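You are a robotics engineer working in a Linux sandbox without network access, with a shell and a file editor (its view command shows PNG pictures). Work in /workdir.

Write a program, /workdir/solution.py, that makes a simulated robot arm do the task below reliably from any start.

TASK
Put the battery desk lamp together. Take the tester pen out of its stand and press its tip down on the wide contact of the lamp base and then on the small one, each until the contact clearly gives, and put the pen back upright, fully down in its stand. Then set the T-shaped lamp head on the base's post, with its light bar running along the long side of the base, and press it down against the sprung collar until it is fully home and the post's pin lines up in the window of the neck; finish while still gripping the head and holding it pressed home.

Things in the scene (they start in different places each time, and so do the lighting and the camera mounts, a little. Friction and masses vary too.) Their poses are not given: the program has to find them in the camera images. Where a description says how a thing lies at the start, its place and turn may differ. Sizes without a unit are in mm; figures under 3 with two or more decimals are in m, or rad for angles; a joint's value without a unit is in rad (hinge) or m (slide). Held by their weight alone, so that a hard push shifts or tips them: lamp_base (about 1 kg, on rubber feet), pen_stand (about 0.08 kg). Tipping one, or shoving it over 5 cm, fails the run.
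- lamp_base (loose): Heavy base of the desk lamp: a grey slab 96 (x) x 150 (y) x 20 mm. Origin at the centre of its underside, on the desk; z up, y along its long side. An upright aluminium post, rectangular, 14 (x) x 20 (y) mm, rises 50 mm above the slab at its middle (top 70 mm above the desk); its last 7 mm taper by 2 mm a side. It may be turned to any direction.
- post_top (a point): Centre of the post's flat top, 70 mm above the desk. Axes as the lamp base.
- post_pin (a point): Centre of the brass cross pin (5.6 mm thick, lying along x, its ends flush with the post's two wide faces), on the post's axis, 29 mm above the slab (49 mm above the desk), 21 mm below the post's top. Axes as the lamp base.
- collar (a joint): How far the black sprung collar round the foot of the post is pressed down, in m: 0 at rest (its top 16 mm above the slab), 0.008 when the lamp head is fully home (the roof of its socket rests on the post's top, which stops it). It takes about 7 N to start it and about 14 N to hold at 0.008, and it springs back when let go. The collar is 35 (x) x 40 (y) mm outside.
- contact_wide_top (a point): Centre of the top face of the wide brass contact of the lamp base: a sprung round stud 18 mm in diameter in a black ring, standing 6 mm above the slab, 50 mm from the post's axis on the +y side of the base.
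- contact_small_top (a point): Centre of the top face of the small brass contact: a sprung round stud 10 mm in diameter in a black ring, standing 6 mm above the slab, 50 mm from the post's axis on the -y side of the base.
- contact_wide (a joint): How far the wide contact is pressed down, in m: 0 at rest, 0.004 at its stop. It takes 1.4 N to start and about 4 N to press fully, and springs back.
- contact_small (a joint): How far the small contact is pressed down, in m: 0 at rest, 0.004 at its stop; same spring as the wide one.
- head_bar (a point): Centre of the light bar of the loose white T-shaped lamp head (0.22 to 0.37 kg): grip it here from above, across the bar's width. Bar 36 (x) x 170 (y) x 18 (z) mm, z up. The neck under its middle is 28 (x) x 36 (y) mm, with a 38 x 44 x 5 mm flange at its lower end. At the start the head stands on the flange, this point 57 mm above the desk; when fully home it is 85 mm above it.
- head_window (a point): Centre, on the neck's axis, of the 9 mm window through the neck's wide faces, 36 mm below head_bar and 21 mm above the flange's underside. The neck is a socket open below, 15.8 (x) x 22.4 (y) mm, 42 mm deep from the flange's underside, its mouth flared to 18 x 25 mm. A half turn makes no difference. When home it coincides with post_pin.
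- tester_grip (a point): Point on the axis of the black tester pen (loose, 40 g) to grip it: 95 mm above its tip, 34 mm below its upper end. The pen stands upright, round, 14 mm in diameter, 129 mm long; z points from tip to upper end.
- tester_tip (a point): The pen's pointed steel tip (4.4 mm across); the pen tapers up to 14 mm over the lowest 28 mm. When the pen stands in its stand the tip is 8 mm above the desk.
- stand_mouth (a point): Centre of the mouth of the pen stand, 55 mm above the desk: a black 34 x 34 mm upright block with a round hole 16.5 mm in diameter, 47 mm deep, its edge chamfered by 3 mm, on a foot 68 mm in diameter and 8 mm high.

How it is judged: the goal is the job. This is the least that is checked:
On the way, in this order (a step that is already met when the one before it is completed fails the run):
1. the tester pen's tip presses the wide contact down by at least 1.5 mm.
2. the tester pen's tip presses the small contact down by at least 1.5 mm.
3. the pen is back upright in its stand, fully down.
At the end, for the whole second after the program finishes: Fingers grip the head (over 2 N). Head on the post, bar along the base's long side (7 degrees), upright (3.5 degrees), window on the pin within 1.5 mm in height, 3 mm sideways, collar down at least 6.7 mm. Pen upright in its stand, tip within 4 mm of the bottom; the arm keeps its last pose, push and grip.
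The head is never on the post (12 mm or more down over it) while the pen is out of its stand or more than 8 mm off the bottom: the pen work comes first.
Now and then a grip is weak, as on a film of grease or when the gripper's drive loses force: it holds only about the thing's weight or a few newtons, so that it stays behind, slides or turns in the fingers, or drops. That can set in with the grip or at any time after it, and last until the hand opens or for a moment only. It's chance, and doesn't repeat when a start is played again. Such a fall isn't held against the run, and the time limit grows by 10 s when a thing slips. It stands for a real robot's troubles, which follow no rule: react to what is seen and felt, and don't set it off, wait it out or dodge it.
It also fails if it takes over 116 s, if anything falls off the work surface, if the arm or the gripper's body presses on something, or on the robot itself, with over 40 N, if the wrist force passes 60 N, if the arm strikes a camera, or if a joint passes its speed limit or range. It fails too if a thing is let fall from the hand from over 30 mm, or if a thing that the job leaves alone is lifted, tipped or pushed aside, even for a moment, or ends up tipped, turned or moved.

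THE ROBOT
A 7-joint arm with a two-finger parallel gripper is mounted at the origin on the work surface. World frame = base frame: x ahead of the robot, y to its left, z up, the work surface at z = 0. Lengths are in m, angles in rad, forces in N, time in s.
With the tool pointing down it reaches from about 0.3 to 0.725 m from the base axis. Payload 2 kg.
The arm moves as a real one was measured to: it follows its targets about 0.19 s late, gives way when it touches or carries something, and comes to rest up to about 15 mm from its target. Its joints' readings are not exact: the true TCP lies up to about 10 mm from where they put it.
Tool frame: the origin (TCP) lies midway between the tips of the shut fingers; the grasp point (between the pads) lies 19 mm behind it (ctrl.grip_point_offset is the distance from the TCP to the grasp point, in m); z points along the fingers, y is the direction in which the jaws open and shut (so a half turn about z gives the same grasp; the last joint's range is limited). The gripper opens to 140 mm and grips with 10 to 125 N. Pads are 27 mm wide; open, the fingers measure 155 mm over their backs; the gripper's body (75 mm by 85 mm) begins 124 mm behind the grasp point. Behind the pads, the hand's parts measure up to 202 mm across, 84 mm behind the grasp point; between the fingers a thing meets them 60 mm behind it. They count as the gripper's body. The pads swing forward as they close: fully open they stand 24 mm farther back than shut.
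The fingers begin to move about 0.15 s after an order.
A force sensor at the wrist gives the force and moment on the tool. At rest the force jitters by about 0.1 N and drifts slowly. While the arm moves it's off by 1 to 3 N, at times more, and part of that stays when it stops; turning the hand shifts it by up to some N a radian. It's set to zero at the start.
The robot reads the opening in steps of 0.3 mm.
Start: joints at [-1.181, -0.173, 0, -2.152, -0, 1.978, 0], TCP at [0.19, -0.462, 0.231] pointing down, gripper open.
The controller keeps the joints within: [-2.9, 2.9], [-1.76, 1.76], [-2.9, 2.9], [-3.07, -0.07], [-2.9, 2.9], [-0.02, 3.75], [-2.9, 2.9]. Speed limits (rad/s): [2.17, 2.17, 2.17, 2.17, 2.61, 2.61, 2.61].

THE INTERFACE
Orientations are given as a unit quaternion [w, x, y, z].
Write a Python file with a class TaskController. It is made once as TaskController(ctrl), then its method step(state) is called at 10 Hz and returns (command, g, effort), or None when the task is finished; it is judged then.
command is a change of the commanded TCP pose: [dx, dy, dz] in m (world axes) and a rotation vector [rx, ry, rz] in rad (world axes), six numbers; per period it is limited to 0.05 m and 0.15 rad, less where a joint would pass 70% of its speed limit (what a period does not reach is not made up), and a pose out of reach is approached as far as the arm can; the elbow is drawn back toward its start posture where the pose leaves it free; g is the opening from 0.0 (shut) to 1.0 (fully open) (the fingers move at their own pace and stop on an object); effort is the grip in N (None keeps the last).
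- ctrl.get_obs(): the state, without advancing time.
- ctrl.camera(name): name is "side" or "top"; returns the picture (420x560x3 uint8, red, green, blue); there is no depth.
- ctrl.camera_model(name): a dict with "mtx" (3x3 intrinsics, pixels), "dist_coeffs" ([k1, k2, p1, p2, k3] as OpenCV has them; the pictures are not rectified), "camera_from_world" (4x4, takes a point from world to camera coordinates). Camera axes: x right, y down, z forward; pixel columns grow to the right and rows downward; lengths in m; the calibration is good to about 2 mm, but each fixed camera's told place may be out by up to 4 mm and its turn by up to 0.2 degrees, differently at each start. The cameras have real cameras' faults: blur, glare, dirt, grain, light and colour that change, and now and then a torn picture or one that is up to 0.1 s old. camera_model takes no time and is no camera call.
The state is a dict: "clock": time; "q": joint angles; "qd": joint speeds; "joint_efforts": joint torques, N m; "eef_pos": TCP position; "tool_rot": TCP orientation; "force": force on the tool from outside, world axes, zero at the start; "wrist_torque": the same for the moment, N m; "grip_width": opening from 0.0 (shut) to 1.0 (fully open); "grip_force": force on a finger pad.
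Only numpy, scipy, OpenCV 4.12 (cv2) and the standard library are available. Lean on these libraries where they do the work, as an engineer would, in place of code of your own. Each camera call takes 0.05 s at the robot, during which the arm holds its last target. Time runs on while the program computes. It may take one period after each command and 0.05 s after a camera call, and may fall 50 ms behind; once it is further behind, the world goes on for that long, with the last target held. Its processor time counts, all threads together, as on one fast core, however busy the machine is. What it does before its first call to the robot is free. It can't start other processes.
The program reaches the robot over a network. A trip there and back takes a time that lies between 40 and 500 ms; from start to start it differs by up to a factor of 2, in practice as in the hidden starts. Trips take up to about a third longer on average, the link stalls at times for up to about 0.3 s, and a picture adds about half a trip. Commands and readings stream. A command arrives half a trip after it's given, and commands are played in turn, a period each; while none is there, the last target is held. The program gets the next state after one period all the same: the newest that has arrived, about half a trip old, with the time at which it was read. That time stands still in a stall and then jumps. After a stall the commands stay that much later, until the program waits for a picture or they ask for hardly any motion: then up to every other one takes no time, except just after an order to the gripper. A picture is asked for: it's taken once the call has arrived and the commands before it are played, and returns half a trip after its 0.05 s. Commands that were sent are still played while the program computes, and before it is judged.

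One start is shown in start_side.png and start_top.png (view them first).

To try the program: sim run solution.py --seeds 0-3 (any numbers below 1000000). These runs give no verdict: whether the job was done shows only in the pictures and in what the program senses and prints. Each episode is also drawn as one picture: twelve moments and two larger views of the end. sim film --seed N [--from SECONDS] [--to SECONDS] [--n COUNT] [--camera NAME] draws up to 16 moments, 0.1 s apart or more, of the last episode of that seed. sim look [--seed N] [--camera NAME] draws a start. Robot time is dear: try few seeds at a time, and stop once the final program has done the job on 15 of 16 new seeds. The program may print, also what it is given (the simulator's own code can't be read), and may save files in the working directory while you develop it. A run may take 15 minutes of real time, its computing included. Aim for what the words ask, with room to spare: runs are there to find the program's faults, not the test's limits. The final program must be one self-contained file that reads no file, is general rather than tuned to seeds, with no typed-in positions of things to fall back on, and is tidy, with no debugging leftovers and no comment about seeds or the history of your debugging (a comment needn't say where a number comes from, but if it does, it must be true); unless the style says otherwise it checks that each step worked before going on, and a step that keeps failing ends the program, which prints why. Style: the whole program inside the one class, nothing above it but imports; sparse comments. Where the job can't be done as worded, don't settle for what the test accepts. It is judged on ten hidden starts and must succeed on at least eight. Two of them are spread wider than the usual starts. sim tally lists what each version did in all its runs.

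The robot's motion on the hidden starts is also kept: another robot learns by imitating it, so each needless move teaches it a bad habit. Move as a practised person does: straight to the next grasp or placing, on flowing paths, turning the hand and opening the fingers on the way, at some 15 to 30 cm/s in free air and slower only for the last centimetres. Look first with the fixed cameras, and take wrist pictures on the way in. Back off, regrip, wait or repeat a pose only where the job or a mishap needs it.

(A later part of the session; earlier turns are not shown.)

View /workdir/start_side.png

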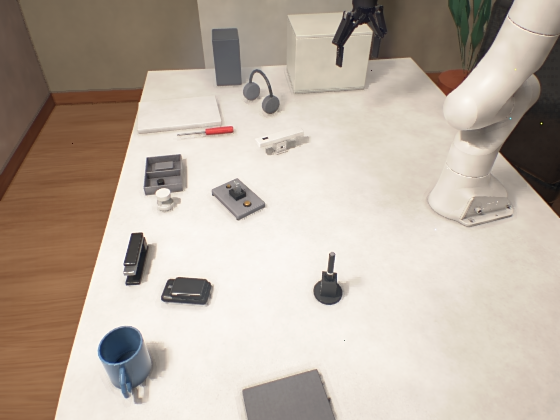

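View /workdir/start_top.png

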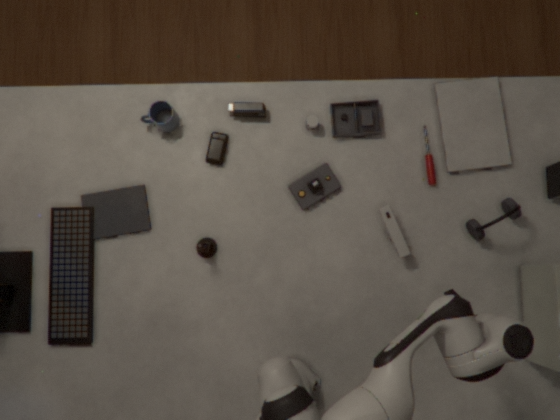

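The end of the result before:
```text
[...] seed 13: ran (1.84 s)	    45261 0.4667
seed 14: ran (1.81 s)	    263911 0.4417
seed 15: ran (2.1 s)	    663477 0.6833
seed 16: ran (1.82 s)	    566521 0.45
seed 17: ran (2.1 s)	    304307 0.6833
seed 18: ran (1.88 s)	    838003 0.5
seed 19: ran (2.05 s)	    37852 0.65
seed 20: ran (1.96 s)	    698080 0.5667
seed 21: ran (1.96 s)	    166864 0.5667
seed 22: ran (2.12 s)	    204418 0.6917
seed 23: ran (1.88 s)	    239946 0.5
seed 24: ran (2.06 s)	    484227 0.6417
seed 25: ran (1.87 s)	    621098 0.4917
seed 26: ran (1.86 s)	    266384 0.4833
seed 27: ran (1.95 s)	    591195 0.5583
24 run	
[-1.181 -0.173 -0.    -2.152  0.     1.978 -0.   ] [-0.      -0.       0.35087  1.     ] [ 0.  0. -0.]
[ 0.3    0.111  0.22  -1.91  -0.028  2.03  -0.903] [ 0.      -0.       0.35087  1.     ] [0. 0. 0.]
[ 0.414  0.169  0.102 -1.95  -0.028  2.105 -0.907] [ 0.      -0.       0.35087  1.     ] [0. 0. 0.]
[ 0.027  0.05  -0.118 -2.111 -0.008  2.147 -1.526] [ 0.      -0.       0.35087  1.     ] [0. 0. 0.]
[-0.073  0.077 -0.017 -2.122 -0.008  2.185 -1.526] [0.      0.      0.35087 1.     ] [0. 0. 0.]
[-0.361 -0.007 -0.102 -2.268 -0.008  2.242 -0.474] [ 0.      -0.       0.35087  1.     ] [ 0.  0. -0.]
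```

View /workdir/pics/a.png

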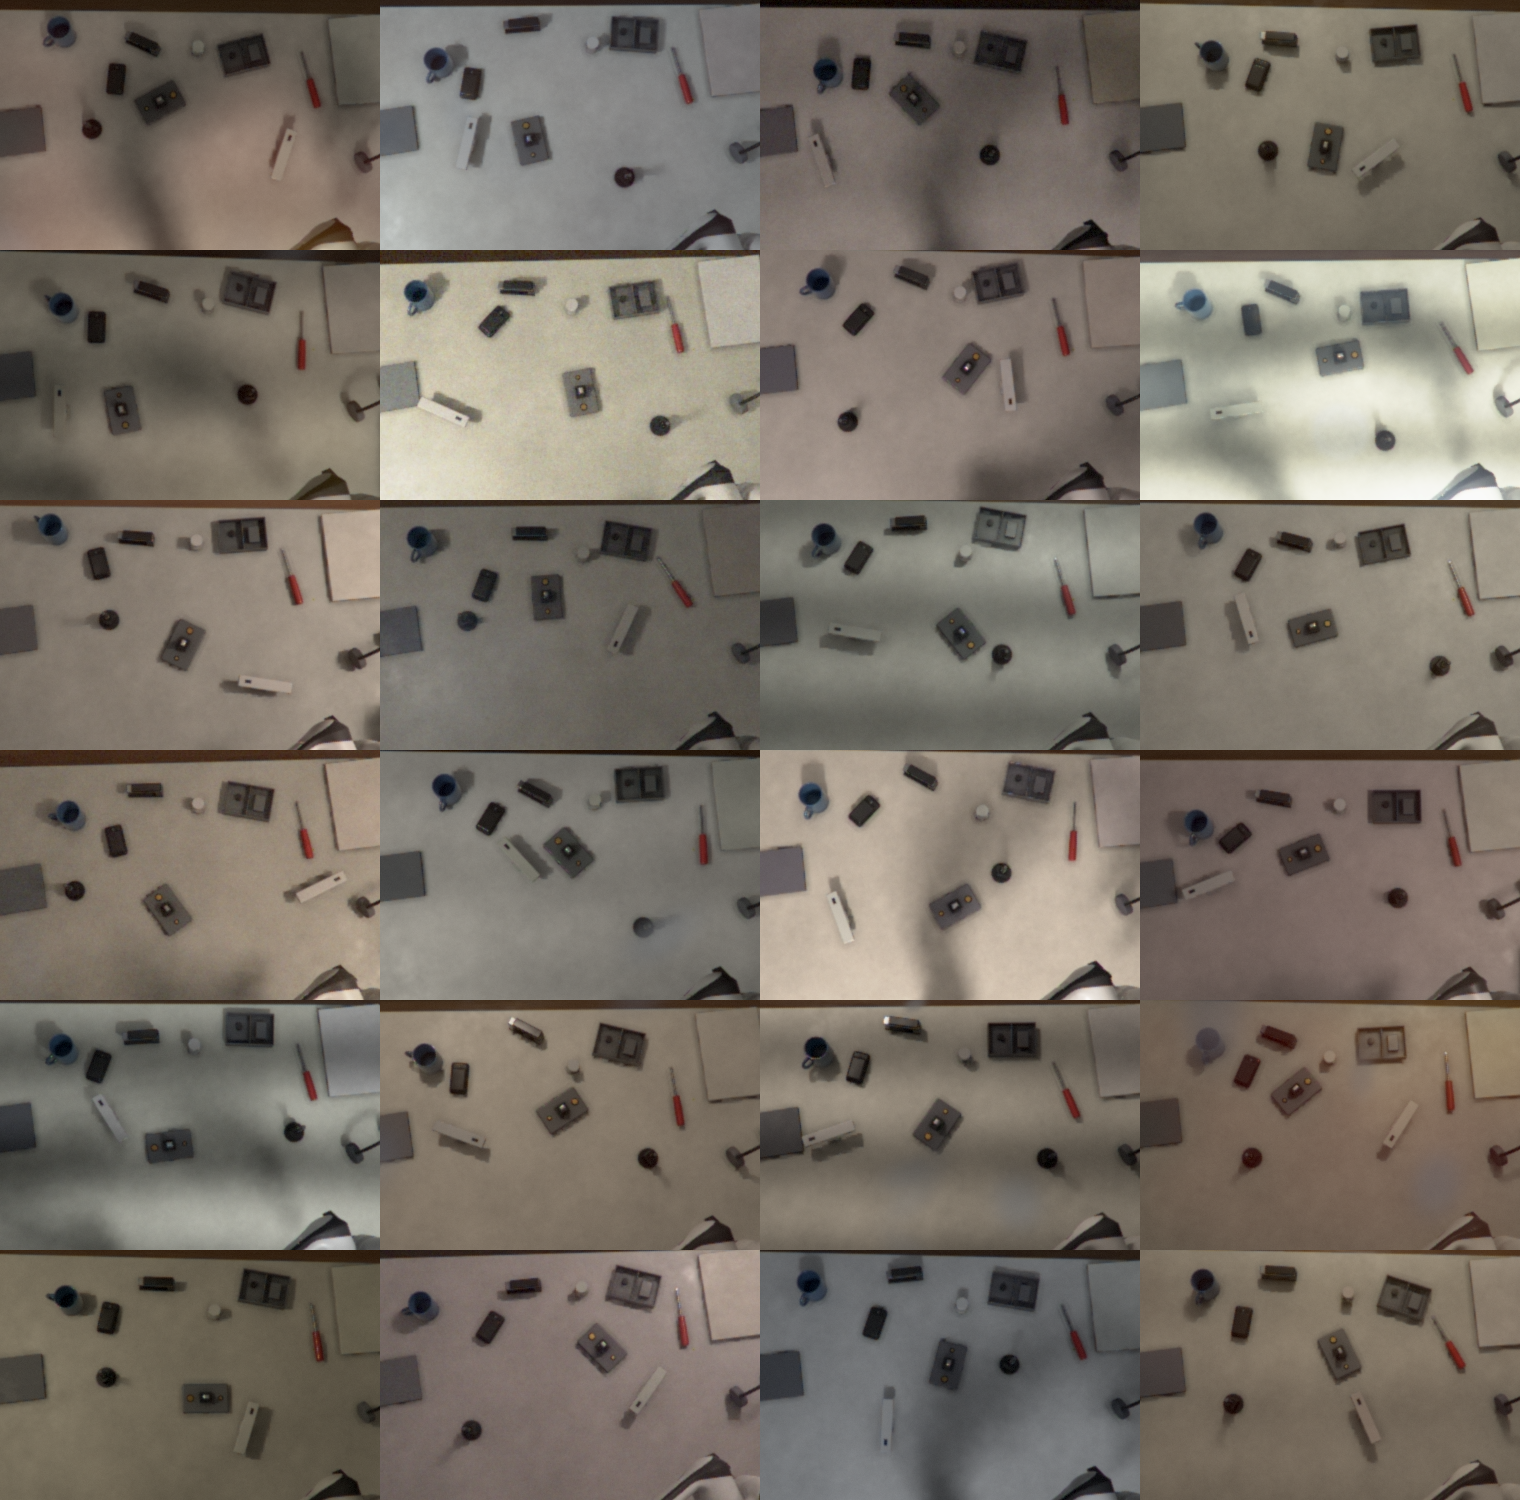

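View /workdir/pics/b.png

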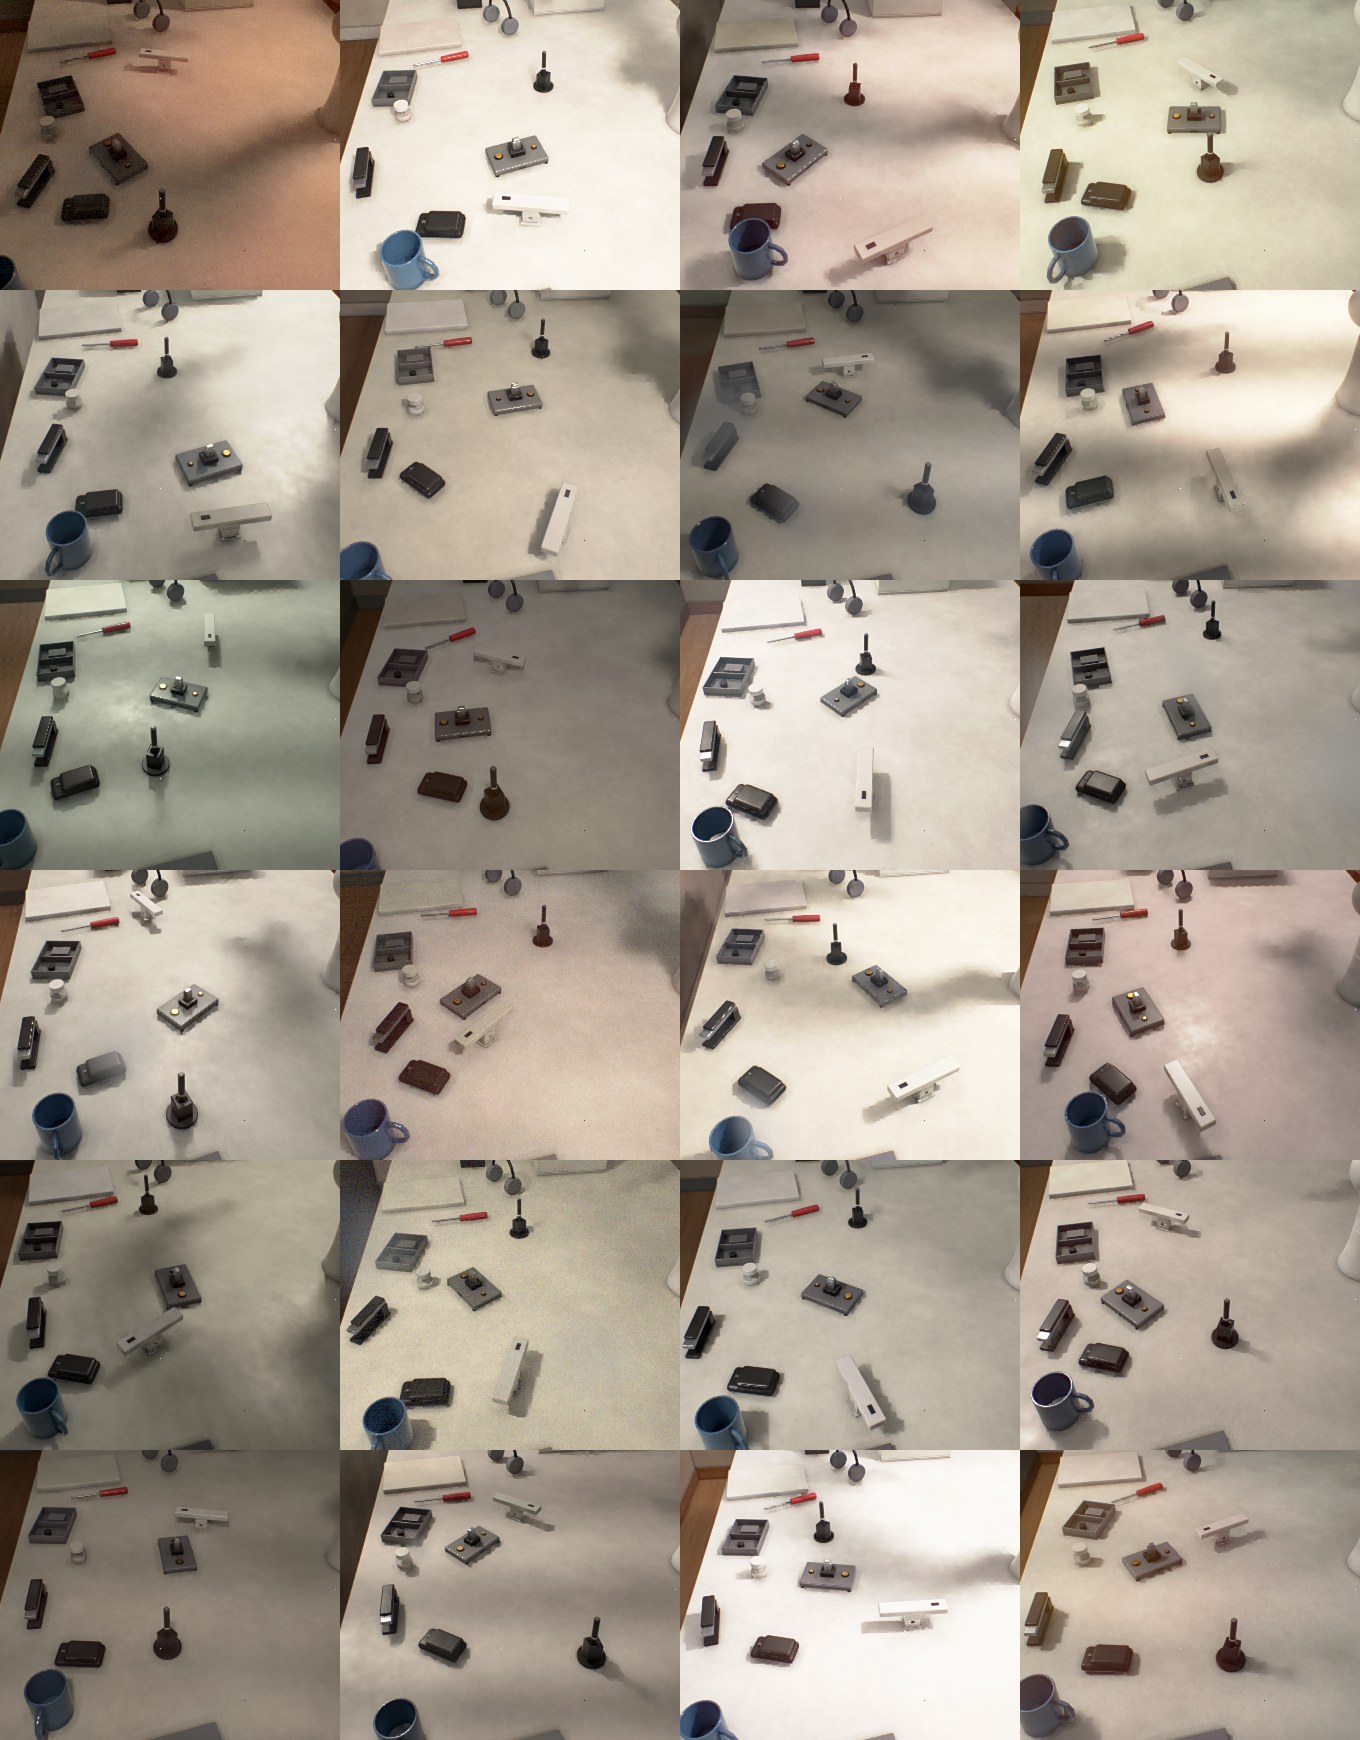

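```bash
cd /workdir/dev; cat > p_vision.py <<'E'
    # ------------------------------------------------------------------ shapes

    @staticmethod
    def _pose(pos=(0, 0, 0), turn=(0, 0, 0)):
        T = np.eye(4)
        T[:3, :3] = cv2.Rodrigues(np.array(turn, float))[0]
        T[:3, 3] = pos
        return T

    @staticmethod
    def _apply(T, points):
        return np.asarray(points) @ T[:3, :3].T + T[:3, 3]

    @staticmethod
    def _yaw(T):
        return np.arctan2(T[1, 0], T[0, 0])

    @staticmethod
    def _wrap(angle, period=2 * np.pi):
        return (angle + period / 2) % period - period / 2

    @staticmethod
    def _box(sx, sy, z0, z1, shade, y=0.0):
        """Faces (corners, outward normal, shade against the desk) of a box given in mm."""
        corners = np.array([[a * sx / 2, y + b * sy / 2, z]
                            for a in (-1, 1) for b in (-1, 1) for z in (z0, z1)]) / 1000
        middle = corners.mean(0)
        return [(corners[sign * (corners[:, k] - middle[k]) > 0], sign * np.eye(3)[k],
                 shade * (1.0 if k == 2 else 0.85)) for k in range(3) for sign in (-1, 1)]

    @staticmethod
    def _round(d0, d1, z0, z1, shade, y=0.0, lid=None):
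        """Outline, and lid if it has a shade of its own, of a round part given in mm."""
        a = np.linspace(0, 2 * np.pi, 24 if d0 > 30 else 12, endpoint=False)
        low, high = (np.c_[d / 2 * np.cos(a), y + d / 2 * np.sin(a), np.full(len(a), z)] / 1000
                     for d, z in ((d0, z0), (d1, z1)))
        faces = [(np.vstack([low, high]), np.zeros(3), shade)]
        return faces if lid is None else faces + [(high, np.eye(3)[2], lid)]

    def _build_models(self):
        """Faces are listed in drawing order, for a camera that looks from above."""
        box, rod = self._box, self._round
        base = box(96, 150, 1, 20, 0.5)
        for y, d in ((50, 18), (-50, 10)):
            base += rod(d + 5, d + 5, 20, 22, 0.2, y) + rod(d, d, 22, 26, 0.4, y, lid=0.7)
        base += box(35, 40, 20, 36, 0.2) + box(14, 20, 36, 63, 0.5) + box(12, 18, 63, 70, 0.7)
        head = box(38, 44, 0, 5, 1.0) + box(28, 36, 5, 48, 1.0) + box(36, 170, 48, 66, 1.1)
        head += box(*self.SWITCH_SIZE, 66, 66.5, 0.2, 1000 * self.SWITCH_Y)[-1:]
        stand = rod(68, 68, 0, 8, 0.18, lid=0.22) + box(34, 34, 8, 55, 0.2)

        def pen_top(z0, dz):
            return (rod(14, 14, z0, dz + self.RING[0], 0.22) + rod(14, 14, dz + self.RING[0], dz + self.RING[1], 0.9)
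                    + rod(14, 14, dz + self.RING[1], dz + 129, 0.22, lid=0.4))

        self.models = {
            "base": base, "head": head, "stand": stand + pen_top(55, 8), "empty stand": stand,
            "pen": rod(4.4, 4.4, 1, 8, 0.6) + rod(7, 14, 8, 28, 0.22) + pen_top(28, 0),
            "cap": rod(self.CAP_D, self.CAP_D, -1000 * self.CAP_H, -1000 * self.CAP_H, 0.35)}

    # ------------------------------------------------------------------ pictures

    def _camera(self, name, x=None):
        """camera_from_world, corrected by the estimate."""
        e = (self.x if x is None else x)[self.slot[name]]
        return self._pose(e[:3], e[3:]) @ self.lens[name]["camera_from_world"]

    def _project(self, name, points):
        """Pixels of points given in the camera's frame."""
        lens = self.lens[name]
        return cv2.projectPoints(np.asarray(points, float).reshape(-1, 3), np.zeros(3), np.zeros(3),
                                 lens["mtx"], lens["dist_coeffs"])[0].reshape(-1, 2)

    def _pixels(self, name, points):
        return self._project(name, self._apply(self._camera(name), points))

    def _window(self, name, model, T, margin):
        uv = self._pixels(name, self._apply(T, np.vstack([f[0] for f in model])))
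        low = np.clip(np.floor(uv.min(0)) - margin, 0, self.IMAGE - 16).astype(int)
        high = np.clip(np.ceil(uv.max(0)) + margin + 1, low + 16, self.IMAGE).astype(int)
        return low, high - low, np.s_[low[1]:high[1], low[0]:high[0]]

    def _labels(self, name, model, T, window, fine):
        """Face numbers (0 is the background) over the window, at fine times the resolution."""
        C = self._camera(name) @ T
        eye = -C[:3, :3].T @ C[:3, 3]
        shown = [(k, f[0]) for k, f in enumerate(model) if f[1] @ (eye - f[0][0]) >= 0]
        uv = self._project(name, self._apply(C, np.vstack([p for _, p in shown])))
        uv = np.round(((uv - window[0] + 0.5) * fine - 0.5) * 16).astype(np.int32)
        labels = np.zeros(window[1][::-1] * fine, np.uint8)
        start = 0
        for k, p in shown:
            cv2.fillConvexPoly(labels, cv2.convexHull(uv[start:start + len(p)]), k + 1, cv2.LINE_8, 4)
            start += len(p)
        return labels

    def _cover(self, name, model, T, window, blur, fine=4):
        """Share of each pixel that the background and each face cover."""
        labels = self._labels(name, model, T, window, fine)
        (w, h), n = window[1], len(model) + 1
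        cell = (np.arange(h * fine) // fine * w)[:, None] + np.arange(w * fine) // fine
        cover = np.bincount((cell * n + labels).ravel(), minlength=h * w * n).astype(np.float32)
        return cv2.GaussianBlur(cover.reshape(h, w, n) / fine ** 2, (0, 0), blur)

    def _paint(self, name, model, T, window, blur, colours, fine=4):
        """Picture of the model, with up to four channels of colour for the background and each face."""
        table = np.zeros((256, 1, 4), np.float32)
        table[:len(colours), 0, :colours.shape[1]] = colours
        picture = cv2.LUT(cv2.merge([self._labels(name, model, T, window, fine)] * 4), table)
        picture = cv2.resize(picture, tuple(window[1]), interpolation=cv2.INTER_AREA)
        return cv2.GaussianBlur(picture, (0, 0), blur)

    @staticmethod
    def _spread(values, weight, sigma):
        """Weighted local mean, which also fills in where there is no weight."""
        stack = np.dstack([values * weight[..., None], weight]).astype(np.float32)
        stack = (cv2.GaussianBlur(stack, (0, 0), sigma) + 0.01 * cv2.blur(stack, (15, 15))
                 + 1e-4 * stack.mean((0, 1)))
        return stack[..., :-1] / (stack[..., -1:] + 1e-12)

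    def _moved(self, T, moves, amounts, pivot):
        twist = np.asarray(amounts) @ moves
        centre = self._apply(T, pivot)
        return self._pose(centre + twist[:3], twist[3:]) @ self._pose(-centre) @ T

    def _fit(self, name, image, model, T, moves, clear=None, backdrop=None, rounds=8):
        """Gauss-Newton fit of the drawn model to the picture, each face with a free colour.

        moves are the free twists, each about a pixel in size; clear marks the pixels to use;
        backdrop is an earlier picture of what lies behind the thing.
        """
        points = np.vstack([f[0] for f in model])
        pivot = points.mean(0)
        window = self._window(name, model, T, 8)
        seen = image[window[2]]
        behind = np.ones_like(seen) if backdrop is None else backdrop[window[2]] + 4
        usable = np.ones(seen.shape[:2], np.float32) if clear is None else clear[window[2]]
        trust = usable.copy()
        for i in range(rounds):
            soft = 1.0 if i < 2 else 0.0
            blur = np.hypot(self.BLUR[name], soft)
            picture, ref = (cv2.GaussianBlur(a, (0, 0), soft) if soft else a for a in (seen, behind))
            cover = self._cover(name, model, T, window, blur)
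            free = cover[..., 0]
            ground = ref * self._spread(picture / ref, (free > 0.95) * usable, 1.5)
            near = (free < 0.99) & (usable > 0)
            if near.sum() < 20:
                return None
            A, rest = cover[near][:, 1:], (picture - free[..., None] * ground)[near]
            weight = trust[near]
            level = ground[near].mean(0)
            prior = np.array([f[2] for f in model])[:, None] * level
            colours = np.linalg.solve(A.T @ (A * weight[:, None]) + 0.05 * np.eye(len(model)),
                                      A.T @ (rest * weight[:, None]) + 0.05 * prior)
            error = rest - A @ colours
            size = np.linalg.norm(error, axis=1)
            scale = 2.5 * np.median(size) + 0.02 * level.mean()
            trust[near] = weight = 1 / (1 + (size / scale) ** 2)
            table = np.vstack([[0, 0, 0, 1], np.c_[colours, np.zeros(len(model))]])
            J = []
            for amounts in 0.5 * np.eye(len(moves)):
                ahead, back = (self._paint(name, model, self._moved(T, moves, s * amounts, pivot),
                                           window, blur, table)[near] for s in (1, -1))
                J.append((ahead - back)[:, :3] + (ahead - back)[:, 3:] * ground[near])
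            J = np.stack(J, -1)
            J_free = J - np.tensordot(A, np.linalg.solve(
                A.T @ A + 0.05 * np.eye(len(model)), A.T @ J.reshape(len(A), -1)), 1).reshape(J.shape)
            H = np.einsum("pci,pcj,p->ij", J_free, J_free, weight, optimize=True) + np.eye(len(moves))
            amounts = np.linalg.solve(H, np.einsum("pci,pc,p->i", J_free, error, weight, optimize=True))
            T = self._moved(T, moves, np.clip(1.3 * amounts, -1.5, 1.5), pivot)
            if i >= 2 and np.abs(amounts).max() < 0.04:
                break
        contrast = np.linalg.norm((picture - ground)[near], axis=1)
        return {"name": name, "T": T, "moves": moves, "points": points, "colours": colours / level,
                "cov": 30 * np.average(size ** 2, weights=weight) * np.linalg.inv(H),
                "match": 1 - np.sum(size ** 2) / np.sum(contrast ** 2)}

    def _desk_moves(self, arm):
        """Shifts on the desk, and a turn unless arm (the thing's half size) is None."""
        moves = np.diag([0.003, 0.003, 0, 0, 0, 0.003 / (arm or 1)])
        return moves[[0, 1, 5] if arm else [0, 1]]

    def _shades(self, model):
        return np.array([1.0] + [f[2] for f in model])[:, None]

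    def _shift(self, name, T, pixels, level=True):
        """T moved by some pixels, on its own level or across the view."""
        moves = np.eye(3)[:2] if level else self._camera(name)[:2, :3]
        uv = self._pixels(name, T[:3, 3] + np.vstack([np.zeros(3), 0.001 * moves]))
        return self._pose(0.001 * np.linalg.solve((uv[1:] - uv[0]).T, pixels) @ moves) @ T

    def _match(self, name, image, model, T, reach):
        """Best correlation with the nominal look within reach pixels, and the pose there."""
        window = self._window(name, model, T, 4)
        shades = np.c_[self._shades(model), np.arange(len(model) + 1) > 0]
        drawn = self._paint(name, model, T, window, self.BLUR[name], shades, 2)
        mask = cv2.dilate((drawn[..., 1] > 0.3).astype(np.uint8), np.ones((5, 5), np.uint8))
        if not mask.any():
            return 0.0, T
        area = cv2.getRectSubPix(image, tuple(window[1] + 2 * reach), tuple(window[0] + (window[1] - 1) / 2))
        score = cv2.matchTemplate(area.mean(2), drawn[..., 0].copy(), cv2.TM_CCOEFF_NORMED, mask=mask)
        _, best, _, at = cv2.minMaxLoc(np.nan_to_num(score, posinf=0, neginf=0))
        return best, self._shift(name, T, np.array(at) - reach)

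    # ------------------------------------------------------------------ finding things

    def _plan_view(self, name, image, z):
        """Log brightness of the picture, resampled on the desk's grid at height z."""
        coarse = self.grid[::8, ::8]
        uv = self._pixels(name, np.dstack([coarse, np.full(coarse.shape[:2], z)]).reshape(-1, 3))
        h, w = self.grid.shape[:2]
        uv = cv2.warpAffine(uv.reshape(coarse.shape).astype(np.float32), np.eye(2, 3) * 8, (w, h),
                            borderMode=cv2.BORDER_REPLICATE)
        return cv2.remap(np.log(image.mean(2) + 8), uv, None, cv2.INTER_LINEAR, borderMode=cv2.BORDER_REPLICATE)

    def _peaks(self, score, count):
        score = np.where(self.reachable, score, -9).astype(np.float32)
        rows, cols = np.nonzero((score >= cv2.dilate(score, np.ones((15, 15), np.uint8))) & self.reachable)
        return [(rows[k], cols[k]) for k in np.argsort(-score[rows, cols])[:count]]

    def _find_dark(self, images, thing):
        """Base or stand: candidates from the plan view, the best of them chosen in both pictures."""
        model = self.models[thing]
        half, yaws = (30, np.arange(18) * np.pi / 18) if thing == "base" else (16, [0.0])
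        plan = self._plan_view("top", images["top"], 0.02 if thing == "base" else 0.008)
        plan = cv2.copyMakeBorder(plan, *[half] * 4, cv2.BORDER_REPLICATE)
        gx, gy = np.mgrid[-half:half + 1, -half:half + 1] * self.CELL
        scores = []
        for yaw in yaws:
            u, v = abs(gx * np.cos(yaw) + gy * np.sin(yaw)), abs(gy * np.cos(yaw) - gx * np.sin(yaw))
            if thing == "base":
                dark = 1.0 * ((u < 0.048) & (v < 0.075)) + 0.7 * ((u < 0.018) & (v < 0.02))
            else:
                dark = 1.0 * (np.hypot(u, v) < 0.034)
            template = cv2.GaussianBlur(-dark.astype(np.float32), (0, 0), 1)
            scores.append(cv2.matchTemplate(plan, template, cv2.TM_CCOEFF_NORMED))
        best = np.argmax(scores, 0)
        found = []
        for cell in self._peaks(np.max(scores, 0), 4):
            T = self._pose([*self.grid[cell], 0], [0, 0, yaws[best[cell]]])
            matches = {n: self._match(n, images[n], model, T, r) for n, r in (("top", 2), ("side", 7))}
            found.append((sum(m[0] for m in matches.values()), matches))
        found.sort(key=lambda f: -f[0])
        self.dbg[thing] = [round(f[0], 2) for f in found]
        if found[0][0] < 1.2:
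            return []
        starts = {n: m[1] for n, m in found[0][1].items()}
        if thing == "stand":
            turned = [starts["side"] @ self._pose(turn=[0, 0, a]) for a in np.arange(6) * np.pi / 12]
            starts["side"] = max((self._match("side", images["side"], model, T, 2) for T in turned),
                                 key=lambda m: m[0])[1]
            return [self._fit("side", images["side"], model, starts["side"], self._desk_moves(0.02)),
                    self._fit("top", images["top"], model[:2], starts["top"], self._desk_moves(None))]
        moves = self._desk_moves(0.07)
        fits = [self._fit(n, images[n], model, starts[n], moves, rounds=4) for n in images]
        if None in fits:
            return []
        wide_end = sum(self._brass(f["name"], images[f["name"]], f["T"], 0.05)
                       - self._brass(f["name"], images[f["name"]], f["T"], -0.05) for f in fits)
        self.dbg["wide"] = round(float(wide_end), 3)
        flip = self._pose(turn=[0, 0, np.pi * (wide_end < 0)])
        return [self._fit(f["name"], images[f["name"]], model, f["T"] @ flip, moves) for f in fits]

    def _brass(self, name, image, T, y):
        """How yellow a disc the size of the wide contact is, at y along the base."""
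        disc = np.vstack([self._round(d, d, 26, 26, 0, 1000 * y)[0][0] for d in (8, 15)])
        uv = self._pixels(name, self._apply(T, disc)).astype(np.float32)
        rgb = cv2.remap(image, uv[None], None, cv2.INTER_LINEAR)[0]
        return np.mean(np.log((rgb[:, 0] + rgb[:, 1] + 20) / (2 * rgb[:, 2] + 20)))

    def _find_head(self, images):
        """The black switch on the bar gives the place, the bar's faint edges give the turn."""
        ring = np.zeros((11, 11), np.uint8)
        cv2.circle(ring, (5, 5), 5, 1)
        plans, spots = {}, {}
        for n, image in images.items():
            plans[n] = cv2.GaussianBlur(self._plan_view(n, image, 0.066), (0, 0), 0.7)
            spots[n] = np.maximum(cv2.erode(plans[n], ring) - plans[n], 0)
        tolerance = np.ones((13, 9), np.uint8).T
        both = np.sqrt((spots["top"] + 0.01) * (cv2.dilate(spots["side"], tolerance) + 0.01))
        yaws = np.radians(np.arange(0, 360, 2))
        found = []
        for row, col in self._peaks(both, 3):
            score, at = 0, {}
            for n in images:
                r0, c0 = max(row - 4, 0), max(col - 6, 0)
                part = spots[n][r0:row + 5, c0:col + 7] ** 4 + 1e-12
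                at[n] = np.array(ndimage.center_of_mass(part)) + (r0, c0)
                score = score + self._bar_edges(plans[n], at[n], yaws)
            found.append((score.max() * np.sqrt(both[row, col]), yaws[score.argmax()], at))
        found.sort(key=lambda f: -f[0])
        self.dbg["head"] = [round(float(f[0]), 2) for f in found]
        _, yaw, at = found[0]
        starts = {n: self._pose([*(self.grid[0, 0] + at[n] * self.CELL), 0], [0, 0, yaw])
                  @ self._pose([0, -self.SWITCH_Y, 0]) for n in images}
        return [self._fit(n, images[n], self.models["head"], starts[n], self._desk_moves(0.07)) for n in images]

    def _bar_edges(self, plan, switch, yaws):
        """For each turn of the bar about its switch: steps along its outline, less those inside it."""
        def sample(x, y):
            x, y = np.broadcast_arrays(x / self.CELL, (y - self.SWITCH_Y) / self.CELL)
            c, s = np.cos(yaws)[:, None], np.sin(yaws)[:, None]
            return ndimage.map_coordinates(plan, [switch[0] + c * x - s * y, switch[1] + s * x + c * y], order=1)

        along, across = np.linspace(-0.08, 0.08, 32), np.linspace(-0.013, 0.013, 8)
        steps = [sample(s * 0.014, along) - sample(s * 0.022, along) for s in (-1, 1)]
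        steps += [sample(across, s * 0.081) - sample(across, s * 0.089) for s in (-1, 1)]
        steps = np.hstack(steps).reshape(len(yaws), -1, 8).mean(2)
        inside = np.hstack([sample(x, np.linspace(-0.078, 0.035, 20)) for x in (-0.011, 0, 0.011)])
        return np.sqrt(np.clip(abs(steps), 0, 0.15)).mean(1) + 0.5 * np.clip(steps, -0.1, 0.1).mean(1) - 2 * inside.std(1)

E
cat > t_vis.py <<'E'
from util import *
import time,sys
src='''import numpy as np, cv2
from scipy import ndimage
class V:
    IMAGE=np.array([560,420]); BLUR={'top':1.0,'side':0.55}; CELL=.003; SWITCH_Y=.057; SWITCH_SIZE=(9,17); RING=(60,64); CAP_D=75; CAP_H=.43
    def __init__(self,cm):
        self.lens=cm; self.x=np.zeros(12); self.slot={'top':slice(0,6),'side':slice(6,12)}; self._build_models(); self.dbg={}
        self.grid=np.dstack(np.mgrid[0:241,0:441])*self.CELL+[.12,-.66]
        r=np.linalg.norm(self.grid,axis=2); self.reachable=(r>.25)&(r<.8)
'''+open('p_vision.py').read()
exec(src)
cv2.setNumThreads(1)
tags=['853909','25273','768534','615760']+[l.split()[-2] for l in open('../data/tags.txt') if l.startswith('seed')]
def overlay(v,im,model,f,k=4,r=36):
    uv=v._pixels(f['name'],v._apply(f['T'],f['points'].mean(0)))[0].round().astype(int)
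    w=(uv-r,np.array([2*r,2*r]),None)
    L=v._labels(f['name'],model,f['T'],w,k)
    c=crop(im,uv,r,k); c=np.clip((c-c.min())/(c.max()-c.min())*255,0,255).astype(np.uint8)
    e=(L!=np.roll(L,1,0))|(L!=np.roll(L,1,1)); c[e]=c[e]*.5+np.array([0,127,0]); return c
if __name__=='__main__':
  np.set_printoptions(precision=2,suppress=True,linewidth=200)
  rows=[];allf=[]
  for s,t in enumerate(tags):
    d=pickle.load(open(f'../data/cap_{t}.pkl','rb')); v=V(d['cm']); ims={n:d['im'][n][0].astype(np.float32) for n in('top','side')}
    t0=time.process_time()
    F={'base':v._find_dark(ims,'base'),'stand':v._find_dark(ims,'stand'),'head':v._find_head(ims)}
    print(s,'%.2fs'%(time.process_time()-t0),v.dbg); r=[]; o=''
    for k,fs in F.items():
        fs={f['name']:f for f in fs}
        a,b=fs['top'],fs['side']
        o+=' %s d%s y%.1f m%.2f %.2f sd%.2f %.2f|'%(k,(a['T']-b['T'])[:2,3]*1e3,np.degrees(v._wrap(v._yaw(a['T'])-v._yaw(b['T']))),a['match'],b['match'],np.sqrt(np.diag(a['cov'])).max(),np.sqrt(np.diag(b['cov'])).max())
        r+=[overlay(v,ims[n],v.models[k],fs[n]) for n in ims]
    print('   ',o); rows.append(np.hstack(r)); allf.append(F)
  pickle.dump(allf,open('../data/allf.pkl','wb'))
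  for i in range(0,len(rows),7): save(f'../pics/o{i//7}.png',np.vstack(rows[i:i+7]))
E
OMP_NUM_THREADS=1 python3 t_vis.py
```

View /workdir/pics/o0.png

```text
0 0.63s {'base': [1.6, 1.12, 0.98, 0.91], 'wide': -0.179, 'stand': [1.73, 1.22, 1.16, 0.7], 'head': [0.64, -0.03, -0.05]}
     base d[  6.41 -16.52] y-1.3 m0.94 0.95 sd0.30 0.20| stand d[ 5.88 -3.73] y-8.5 m0.98 0.97 sd0.27 0.36| head d[ 4.04 -2.44] y-0.6 m0.98 0.85 sd0.15 0.24|
1 0.60s {'base': [1.75, 1.09, 1.04, 0.95], 'wide': 0.703, 'stand': [1.83, 1.39, 1.13, 0.72], 'head': [0.38, 0.08, 0.02]}
     base d[2.15 4.36] y1.6 m0.98 0.97 sd0.27 0.23| stand d[-4.3   3.59] y-74.3 m0.99 0.98 sd0.21 0.23| head d[-1.79  8.33] y0.7 m0.89 0.81 sd0.26 0.42|
2 0.72s {'base': [1.78, 1.52, 1.15, 1.01], 'wide': -0.234, 'stand': [1.84, 1.29, 1.18, 0.71], 'head': [0.46, -0.05, -0.06]}
     base d[ 0.5  -9.96] y1.3 m0.98 0.97 sd0.22 0.24| stand d[-1.71 -9.05] y-65.0 m0.98 0.98 sd0.21 0.26| head d[-0.88 -4.53] y-1.3 m0.95 0.84 sd0.24 0.35|
3 0.63s {'base': [1.63, 1.06, 1.02, 0.98], 'wide': 0.451, 'stand': [1.76, 1.02, 0.91, 0.76], 'head': [0.62, -0.02, -0.03]}
     base d[ 0.3  -4.56] y0.2 m0.95 0.97 sd0.30 0.20| stand d[-0.11 -5.37] y-70.8 m0.98 0.97 sd0.20 0.34| head d[2.95 2.01] y-0.2 m0.93 0.88 sd0.20 0.26|
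4 0.81s {'base': [1.78, 1.11, 1.09, 0.59], 'wide': -0.621, 'stand': [1.8, 1.29, 1.24, 1.21], 'head': [0.48, 0.01, -0.02]}
     base d[-5.15 -9.15] y0.0 m0.99 0.97 sd0.20 0.20| stand d[-4.34 -7.52] y-55.3 m0.99 0.96 sd0.19 0.43| head d[-8.02 -5.98] y-0.5 m0.95 0.85 sd0.22 0.36|
5 0.81s {'base': [1.69, 0.97, 0.95, 0.71], 'wide': -0.416, 'stand': [1.84, 1.19, 1.17, 0.63], 'head': [0.36, 0.01, -0.03]}
     base d[ -1.16 -12.27] y-1.2 m0.97 0.95 sd0.24 0.23| stand d[-3.6  -6.54] y-60.0 m0.99 0.97 sd0.23 0.34| head d[-0.76 -0.32] y1.2 m0.98 0.86 sd0.22 0.15|
6 0.91s {'base': [1.6, 1.06, 1.03, 0.94], 'wide': -0.524, 'stand': [1.83, 1.2, 1.11, 0.51], 'head': [0.44, -0.03, -0.13]}
     base d[ 1.16 -4.51] y-0.7 m0.98 0.94 sd0.28 0.24| stand d[-0.41 -7.31] y11.5 m0.99 0.97 sd0.20 0.37| head d[-2.57 -5.42] y0.1 m0.94 0.90 sd0.22 0.08|
7 0.78s {'base': [1.71, 1.07, 0.99, 0.84], 'wide': -0.407, 'stand': [1.76, 1.27, 0.73, 0.59], 'head': [0.43, -0.05, -0.11]}
     base d[-2.26 -4.52] y0.4 m0.98 0.97 sd0.23 0.20| stand d[-2.61 -3.55] y-27.6 m0.98 0.97 sd0.19 0.38| head d[-0.32 -0.66] y1.4 m0.97 0.80 sd0.23 0.42|
8 0.87s {'base': [1.48, 1.31, 1.07, 1.07], 'wide': 0.255, 'stand': [1.85, 1.24, 1.21, 1.12], 'head': [0.28, 0.01, -0.05]}
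     base d[4.58 5.9 ] y-0.2 m0.96 0.88 sd0.38 0.27| stand d[1.6  3.76] y-5.9 m0.98 0.98 sd0.17 0.36| head d[1.42 3.65] y-0.3 m0.66 0.82 sd0.49 0.17|
9 0.76s {'base': [1.6, 1.12, 1.0, 0.93], 'wide': 0.276, 'stand': [1.87, 1.11, 0.99, 0.65], 'head': [0.51, -0.0, -0.07]}
     base d[  3.09 -21.18] y-0.7 m0.95 0.92 sd0.32 0.28| stand d[ -2.05 -17.5 ] y-58.6 m0.99 0.96 sd0.23 0.48| head d[ 4.2  -3.47] y0.1 m0.97 0.96 sd0.22 0.09|
10 0.87s {'base': [1.7, 1.14, 0.98, 0.97], 'wide': -0.455, 'stand': [1.8, 1.29, 1.19, 0.82], 'head': [0.43, -0.01, -0.02]}
     base d[  6.6  -11.02] y-0.2 m0.97 0.97 sd0.28 0.21| stand d[ 1.9  -6.26] y-24.3 m0.98 0.98 sd0.23 0.32| head d[ 1.46 -2.82] y2.0 m0.98 0.88 sd0.24 0.31|
11 0.85s {'base': [1.66, 1.23, 1.2, 0.75], 'wide': -0.192, 'stand': [1.84, 1.31, 1.03, 1.0], 'head': [0.26, 0.07, 0.05]}
     base d[-5.61  0.85] y0.7 m0.96 0.97 sd0.43 0.20| stand d[-8.99  0.48] y-52.5 m0.99 0.98 sd0.16 0.42| head d[-10.35  -0.14] y-2.1 m0.64 0.77 sd0.56 0.27|
12 0.88s {'base': [1.34, 1.18, 0.98, 0.37], 'wide': -0.125, 'stand': [1.72, 1.36, 1.13, 0.48], 'head': [0.48, -0.08, -0.2]}
     base d[ 1.78 11.77] y-1.0 m0.94 0.80 sd0.30 0.33| stand d[-0.24 -0.63] y-74.1 m0.99 0.93 sd0.19 0.45| head d[-4.44  4.89] y-2.0 m0.98 0.86 sd0.19 0.34|
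13 0.92s {'base': [1.64, 1.56, 1.1, 0.97], 'wide': -0.402, 'stand': [1.86, 1.24, 1.24, 0.62], 'head': [0.41, -0.05, -0.15]}
     base d[ 5.53 -3.59] y1.5 m0.96 0.95 sd0.30 0.19| stand d[ 5.83 -2.33] y-18.7 m0.99 0.98 sd0.22 0.24| head d[7.19 5.19] y2.0 m0.97 0.88 sd0.21 0.32|
14 0.86s {'base': [1.68, 0.86, 0.75, 0.75], 'wide': 0.434, 'stand': [1.86, 1.34, 1.26, 1.06], 'head': [0.43, -0.05, -0.08]}
     base d[-3.14  2.44] y-1.5 m0.98 0.94 sd0.21 0.27| stand d[-5.16 -0.79] y0.1 m0.98 0.96 sd0.18 0.41| head d[-6.97  2.73] y-2.0 m0.97 0.95 sd0.26 0.15|
15 0.58s {'base': [1.65, 1.1, 1.08, 0.88], 'wide': -0.268, 'stand': [1.84, 1.4, 1.22, 0.54], 'head': [0.46, -0.1, -0.13]}
     base d[-1.03 -1.84] y0.3 m0.97 0.95 sd0.16 0.20| stand d[ 0.   -4.25] y-60.2 m0.98 0.97 sd0.29 0.49| head d[ 1.58 -0.55] y-0.4 m0.97 0.90 sd0.25 0.12|
16 0.90s {'base': [1.38, 1.35, 1.1, 0.75], 'wide': -0.481, 'stand': [1.79, 1.34, 1.22, 1.14], 'head': [0.52, 0.09, -0.16]}
     base d[-5.22  6.39] y-4.0 m0.95 0.90 sd0.39 0.21| stand d[-4.88 -4.04] y-10.0 m0.99 0.96 sd0.24 0.33| head d[-7.52  1.3 ] y0.6 m0.98 0.91 sd0.24 0.31|
17 0.68s {'base': [1.79, 1.11, 1.0, 0.99], 'wide': -0.447, 'stand': [1.83, 1.3, 1.15, 0.61], 'head': [0.33, -0.05, -0.15]}
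     base d[-2.34  3.32] y-1.0 m0.98 0.97 sd0.25 0.24| stand d[-3.66 12.61] y-4.5 m0.94 0.97 sd0.58 0.39| head d[-6.35  8.96] y0.3 m0.97 0.82 sd0.19 0.32|
18 0.83s {'base': [1.66, 1.14, 1.0, 0.59], 'wide': -0.301, 'stand': [1.88, 1.25, 1.21, 0.6], 'head': [0.5, 0.08, -0.03]}
     base d[-0.79 -9.13] y0.8 m0.97 0.97 sd0.28 0.25| stand d[-0.76 -9.9 ] y2.4 m0.99 0.96 sd0.17 0.70| head d[ 0.13 -4.05] y0.9 m0.95 0.87 sd0.21 0.08|
19 0.75s {'base': [1.61, 0.98, 0.94, 0.85], 'wide': -0.403, 'stand': [1.86, 1.39, 1.25, 1.12], 'head': [0.48, 0.08, -0.14]}
     base d[-3.28  6.72] y0.8 m0.98 0.93 sd0.19 0.20| stand d[-2.9   4.74] y-13.7 m0.98 0.98 sd0.22 0.44| head d[-3.36  4.83] y-0.5 m0.97 0.82 sd0.17 0.14|
20 0.78s {'base': [1.71, 1.21, 1.04, 0.73], 'wide': 0.627, 'stand': [1.81, 1.26, 1.06, 0.49], 'head': [0.52, -0.14, -0.17]}
     base d[-5.99 -1.84] y0.1 m0.98 0.96 sd0.23 0.19| stand d[-5.42 -6.05] y-21.5 m0.99 0.97 sd0.17 0.44| head d[-3.75 -2.87] y1.2 m0.91 0.86 sd0.32 0.12|
21 0.56s {'base': [1.73, 1.45, 0.99, 0.86], 'wide': -0.379, 'stand': [1.83, 1.26, 1.24, 0.65], 'head': [0.41, 0.03, -0.07]}
     base d[6.91 0.31] y1.2 m0.98 0.97 sd0.16 0.21| stand d[ 4.44 -6.35] y-29.9 m0.99 0.96 sd0.17 1.21| head d[6.54 6.23] y0.5 m0.98 0.91 sd0.18 0.15|
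22 0.53s {'base': [1.64, 1.04, 0.84, 0.49], 'wide': 0.491, 'stand': [1.83, 1.27, 0.75, 0.63], 'head': [0.51, -0.0, -0.11]}
     base d[ 1.74 -2.86] y-0.6 m0.97 0.97 sd0.20 0.23| stand d[-0.71  2.17] y-2.1 m0.99 0.96 sd0.19 0.38| head d[ 2.02 -1.17] y-1.2 m0.92 0.94 sd0.23 0.10|
23 0.73s {'base': [1.54, 1.1, 0.99, 0.93], 'wide': -0.464, 'stand': [1.81, 1.32, 1.27, 0.97], 'head': [0.54, -0.02, -0.14]}
     base d[ 2.15 -2.52] y-0.4 m0.97 0.94 sd0.17 0.16| stand d[ 0.66 -4.12] y-68.4 m0.98 0.97 sd0.21 0.34| head d[-0.25 -2.71] y-0.0 m0.94 0.86 sd0.23 0.25|
24 0.74s {'base': [1.71, 1.48, 0.95, 0.76], 'wide': 0.814, 'stand': [1.82, 1.18, 0.9, 0.71], 'head': [0.45, -0.03, -0.09]}
     base d[-5.85  4.23] y0.0 m0.95 0.97 sd0.26 0.19| stand d[-6.56  6.71] y-34.6 m0.98 0.98 sd0.29 0.30| head d[-4.32 17.85] y-0.4 m0.98 0.91 sd0.25 0.37|
25 0.82s {'base': [1.53, 1.12, 0.97, 0.96], 'wide': -0.516, 'stand': [1.85, 1.29, 1.0, 0.55], 'head': [0.48, -0.02, -0.15]}
     base d[-2.85  0.03] y-0.3 m0.95 0.93 sd0.21 0.28| stand d[-4.57 -6.94] y-1.0 m0.99 0.98 sd0.21 0.31| head d[-0.59 -0.06] y1.4 m0.86 0.89 sd0.31 0.27|
26 0.77s {'base': [1.73, 1.1, 0.99, 0.8], 'wide': 0.521, 'stand': [1.83, 1.33, 1.23, 1.2], 'head': [0.48, -0.05, -0.13]}
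     base d[-6.38 -2.79] y0.0 m0.98 0.97 sd0.22 0.22| stand d[-10.06  -5.76] y-69.2 m0.98 0.97 sd0.19 0.40| head d[-7.67 -1.36] y-1.0 m0.90 0.80 sd0.23 0.19|
27 0.80s {'base': [1.59, 1.14, 0.97, 0.65], 'wide': -0.58, 'stand': [1.81, 1.26, 1.25, 0.61], 'head': [0.5, 0.03, -0.1]}
     base d[  7.56 -10.37] y0.0 m0.97 0.97 sd0.18 0.20| stand d[  4.36 -10.19] y-70.6 m0.98 0.98 sd0.23 0.23| head d[ 6.11 -6.91] y-0.4 m0.97 0.88 sd0.23 0.18|
```

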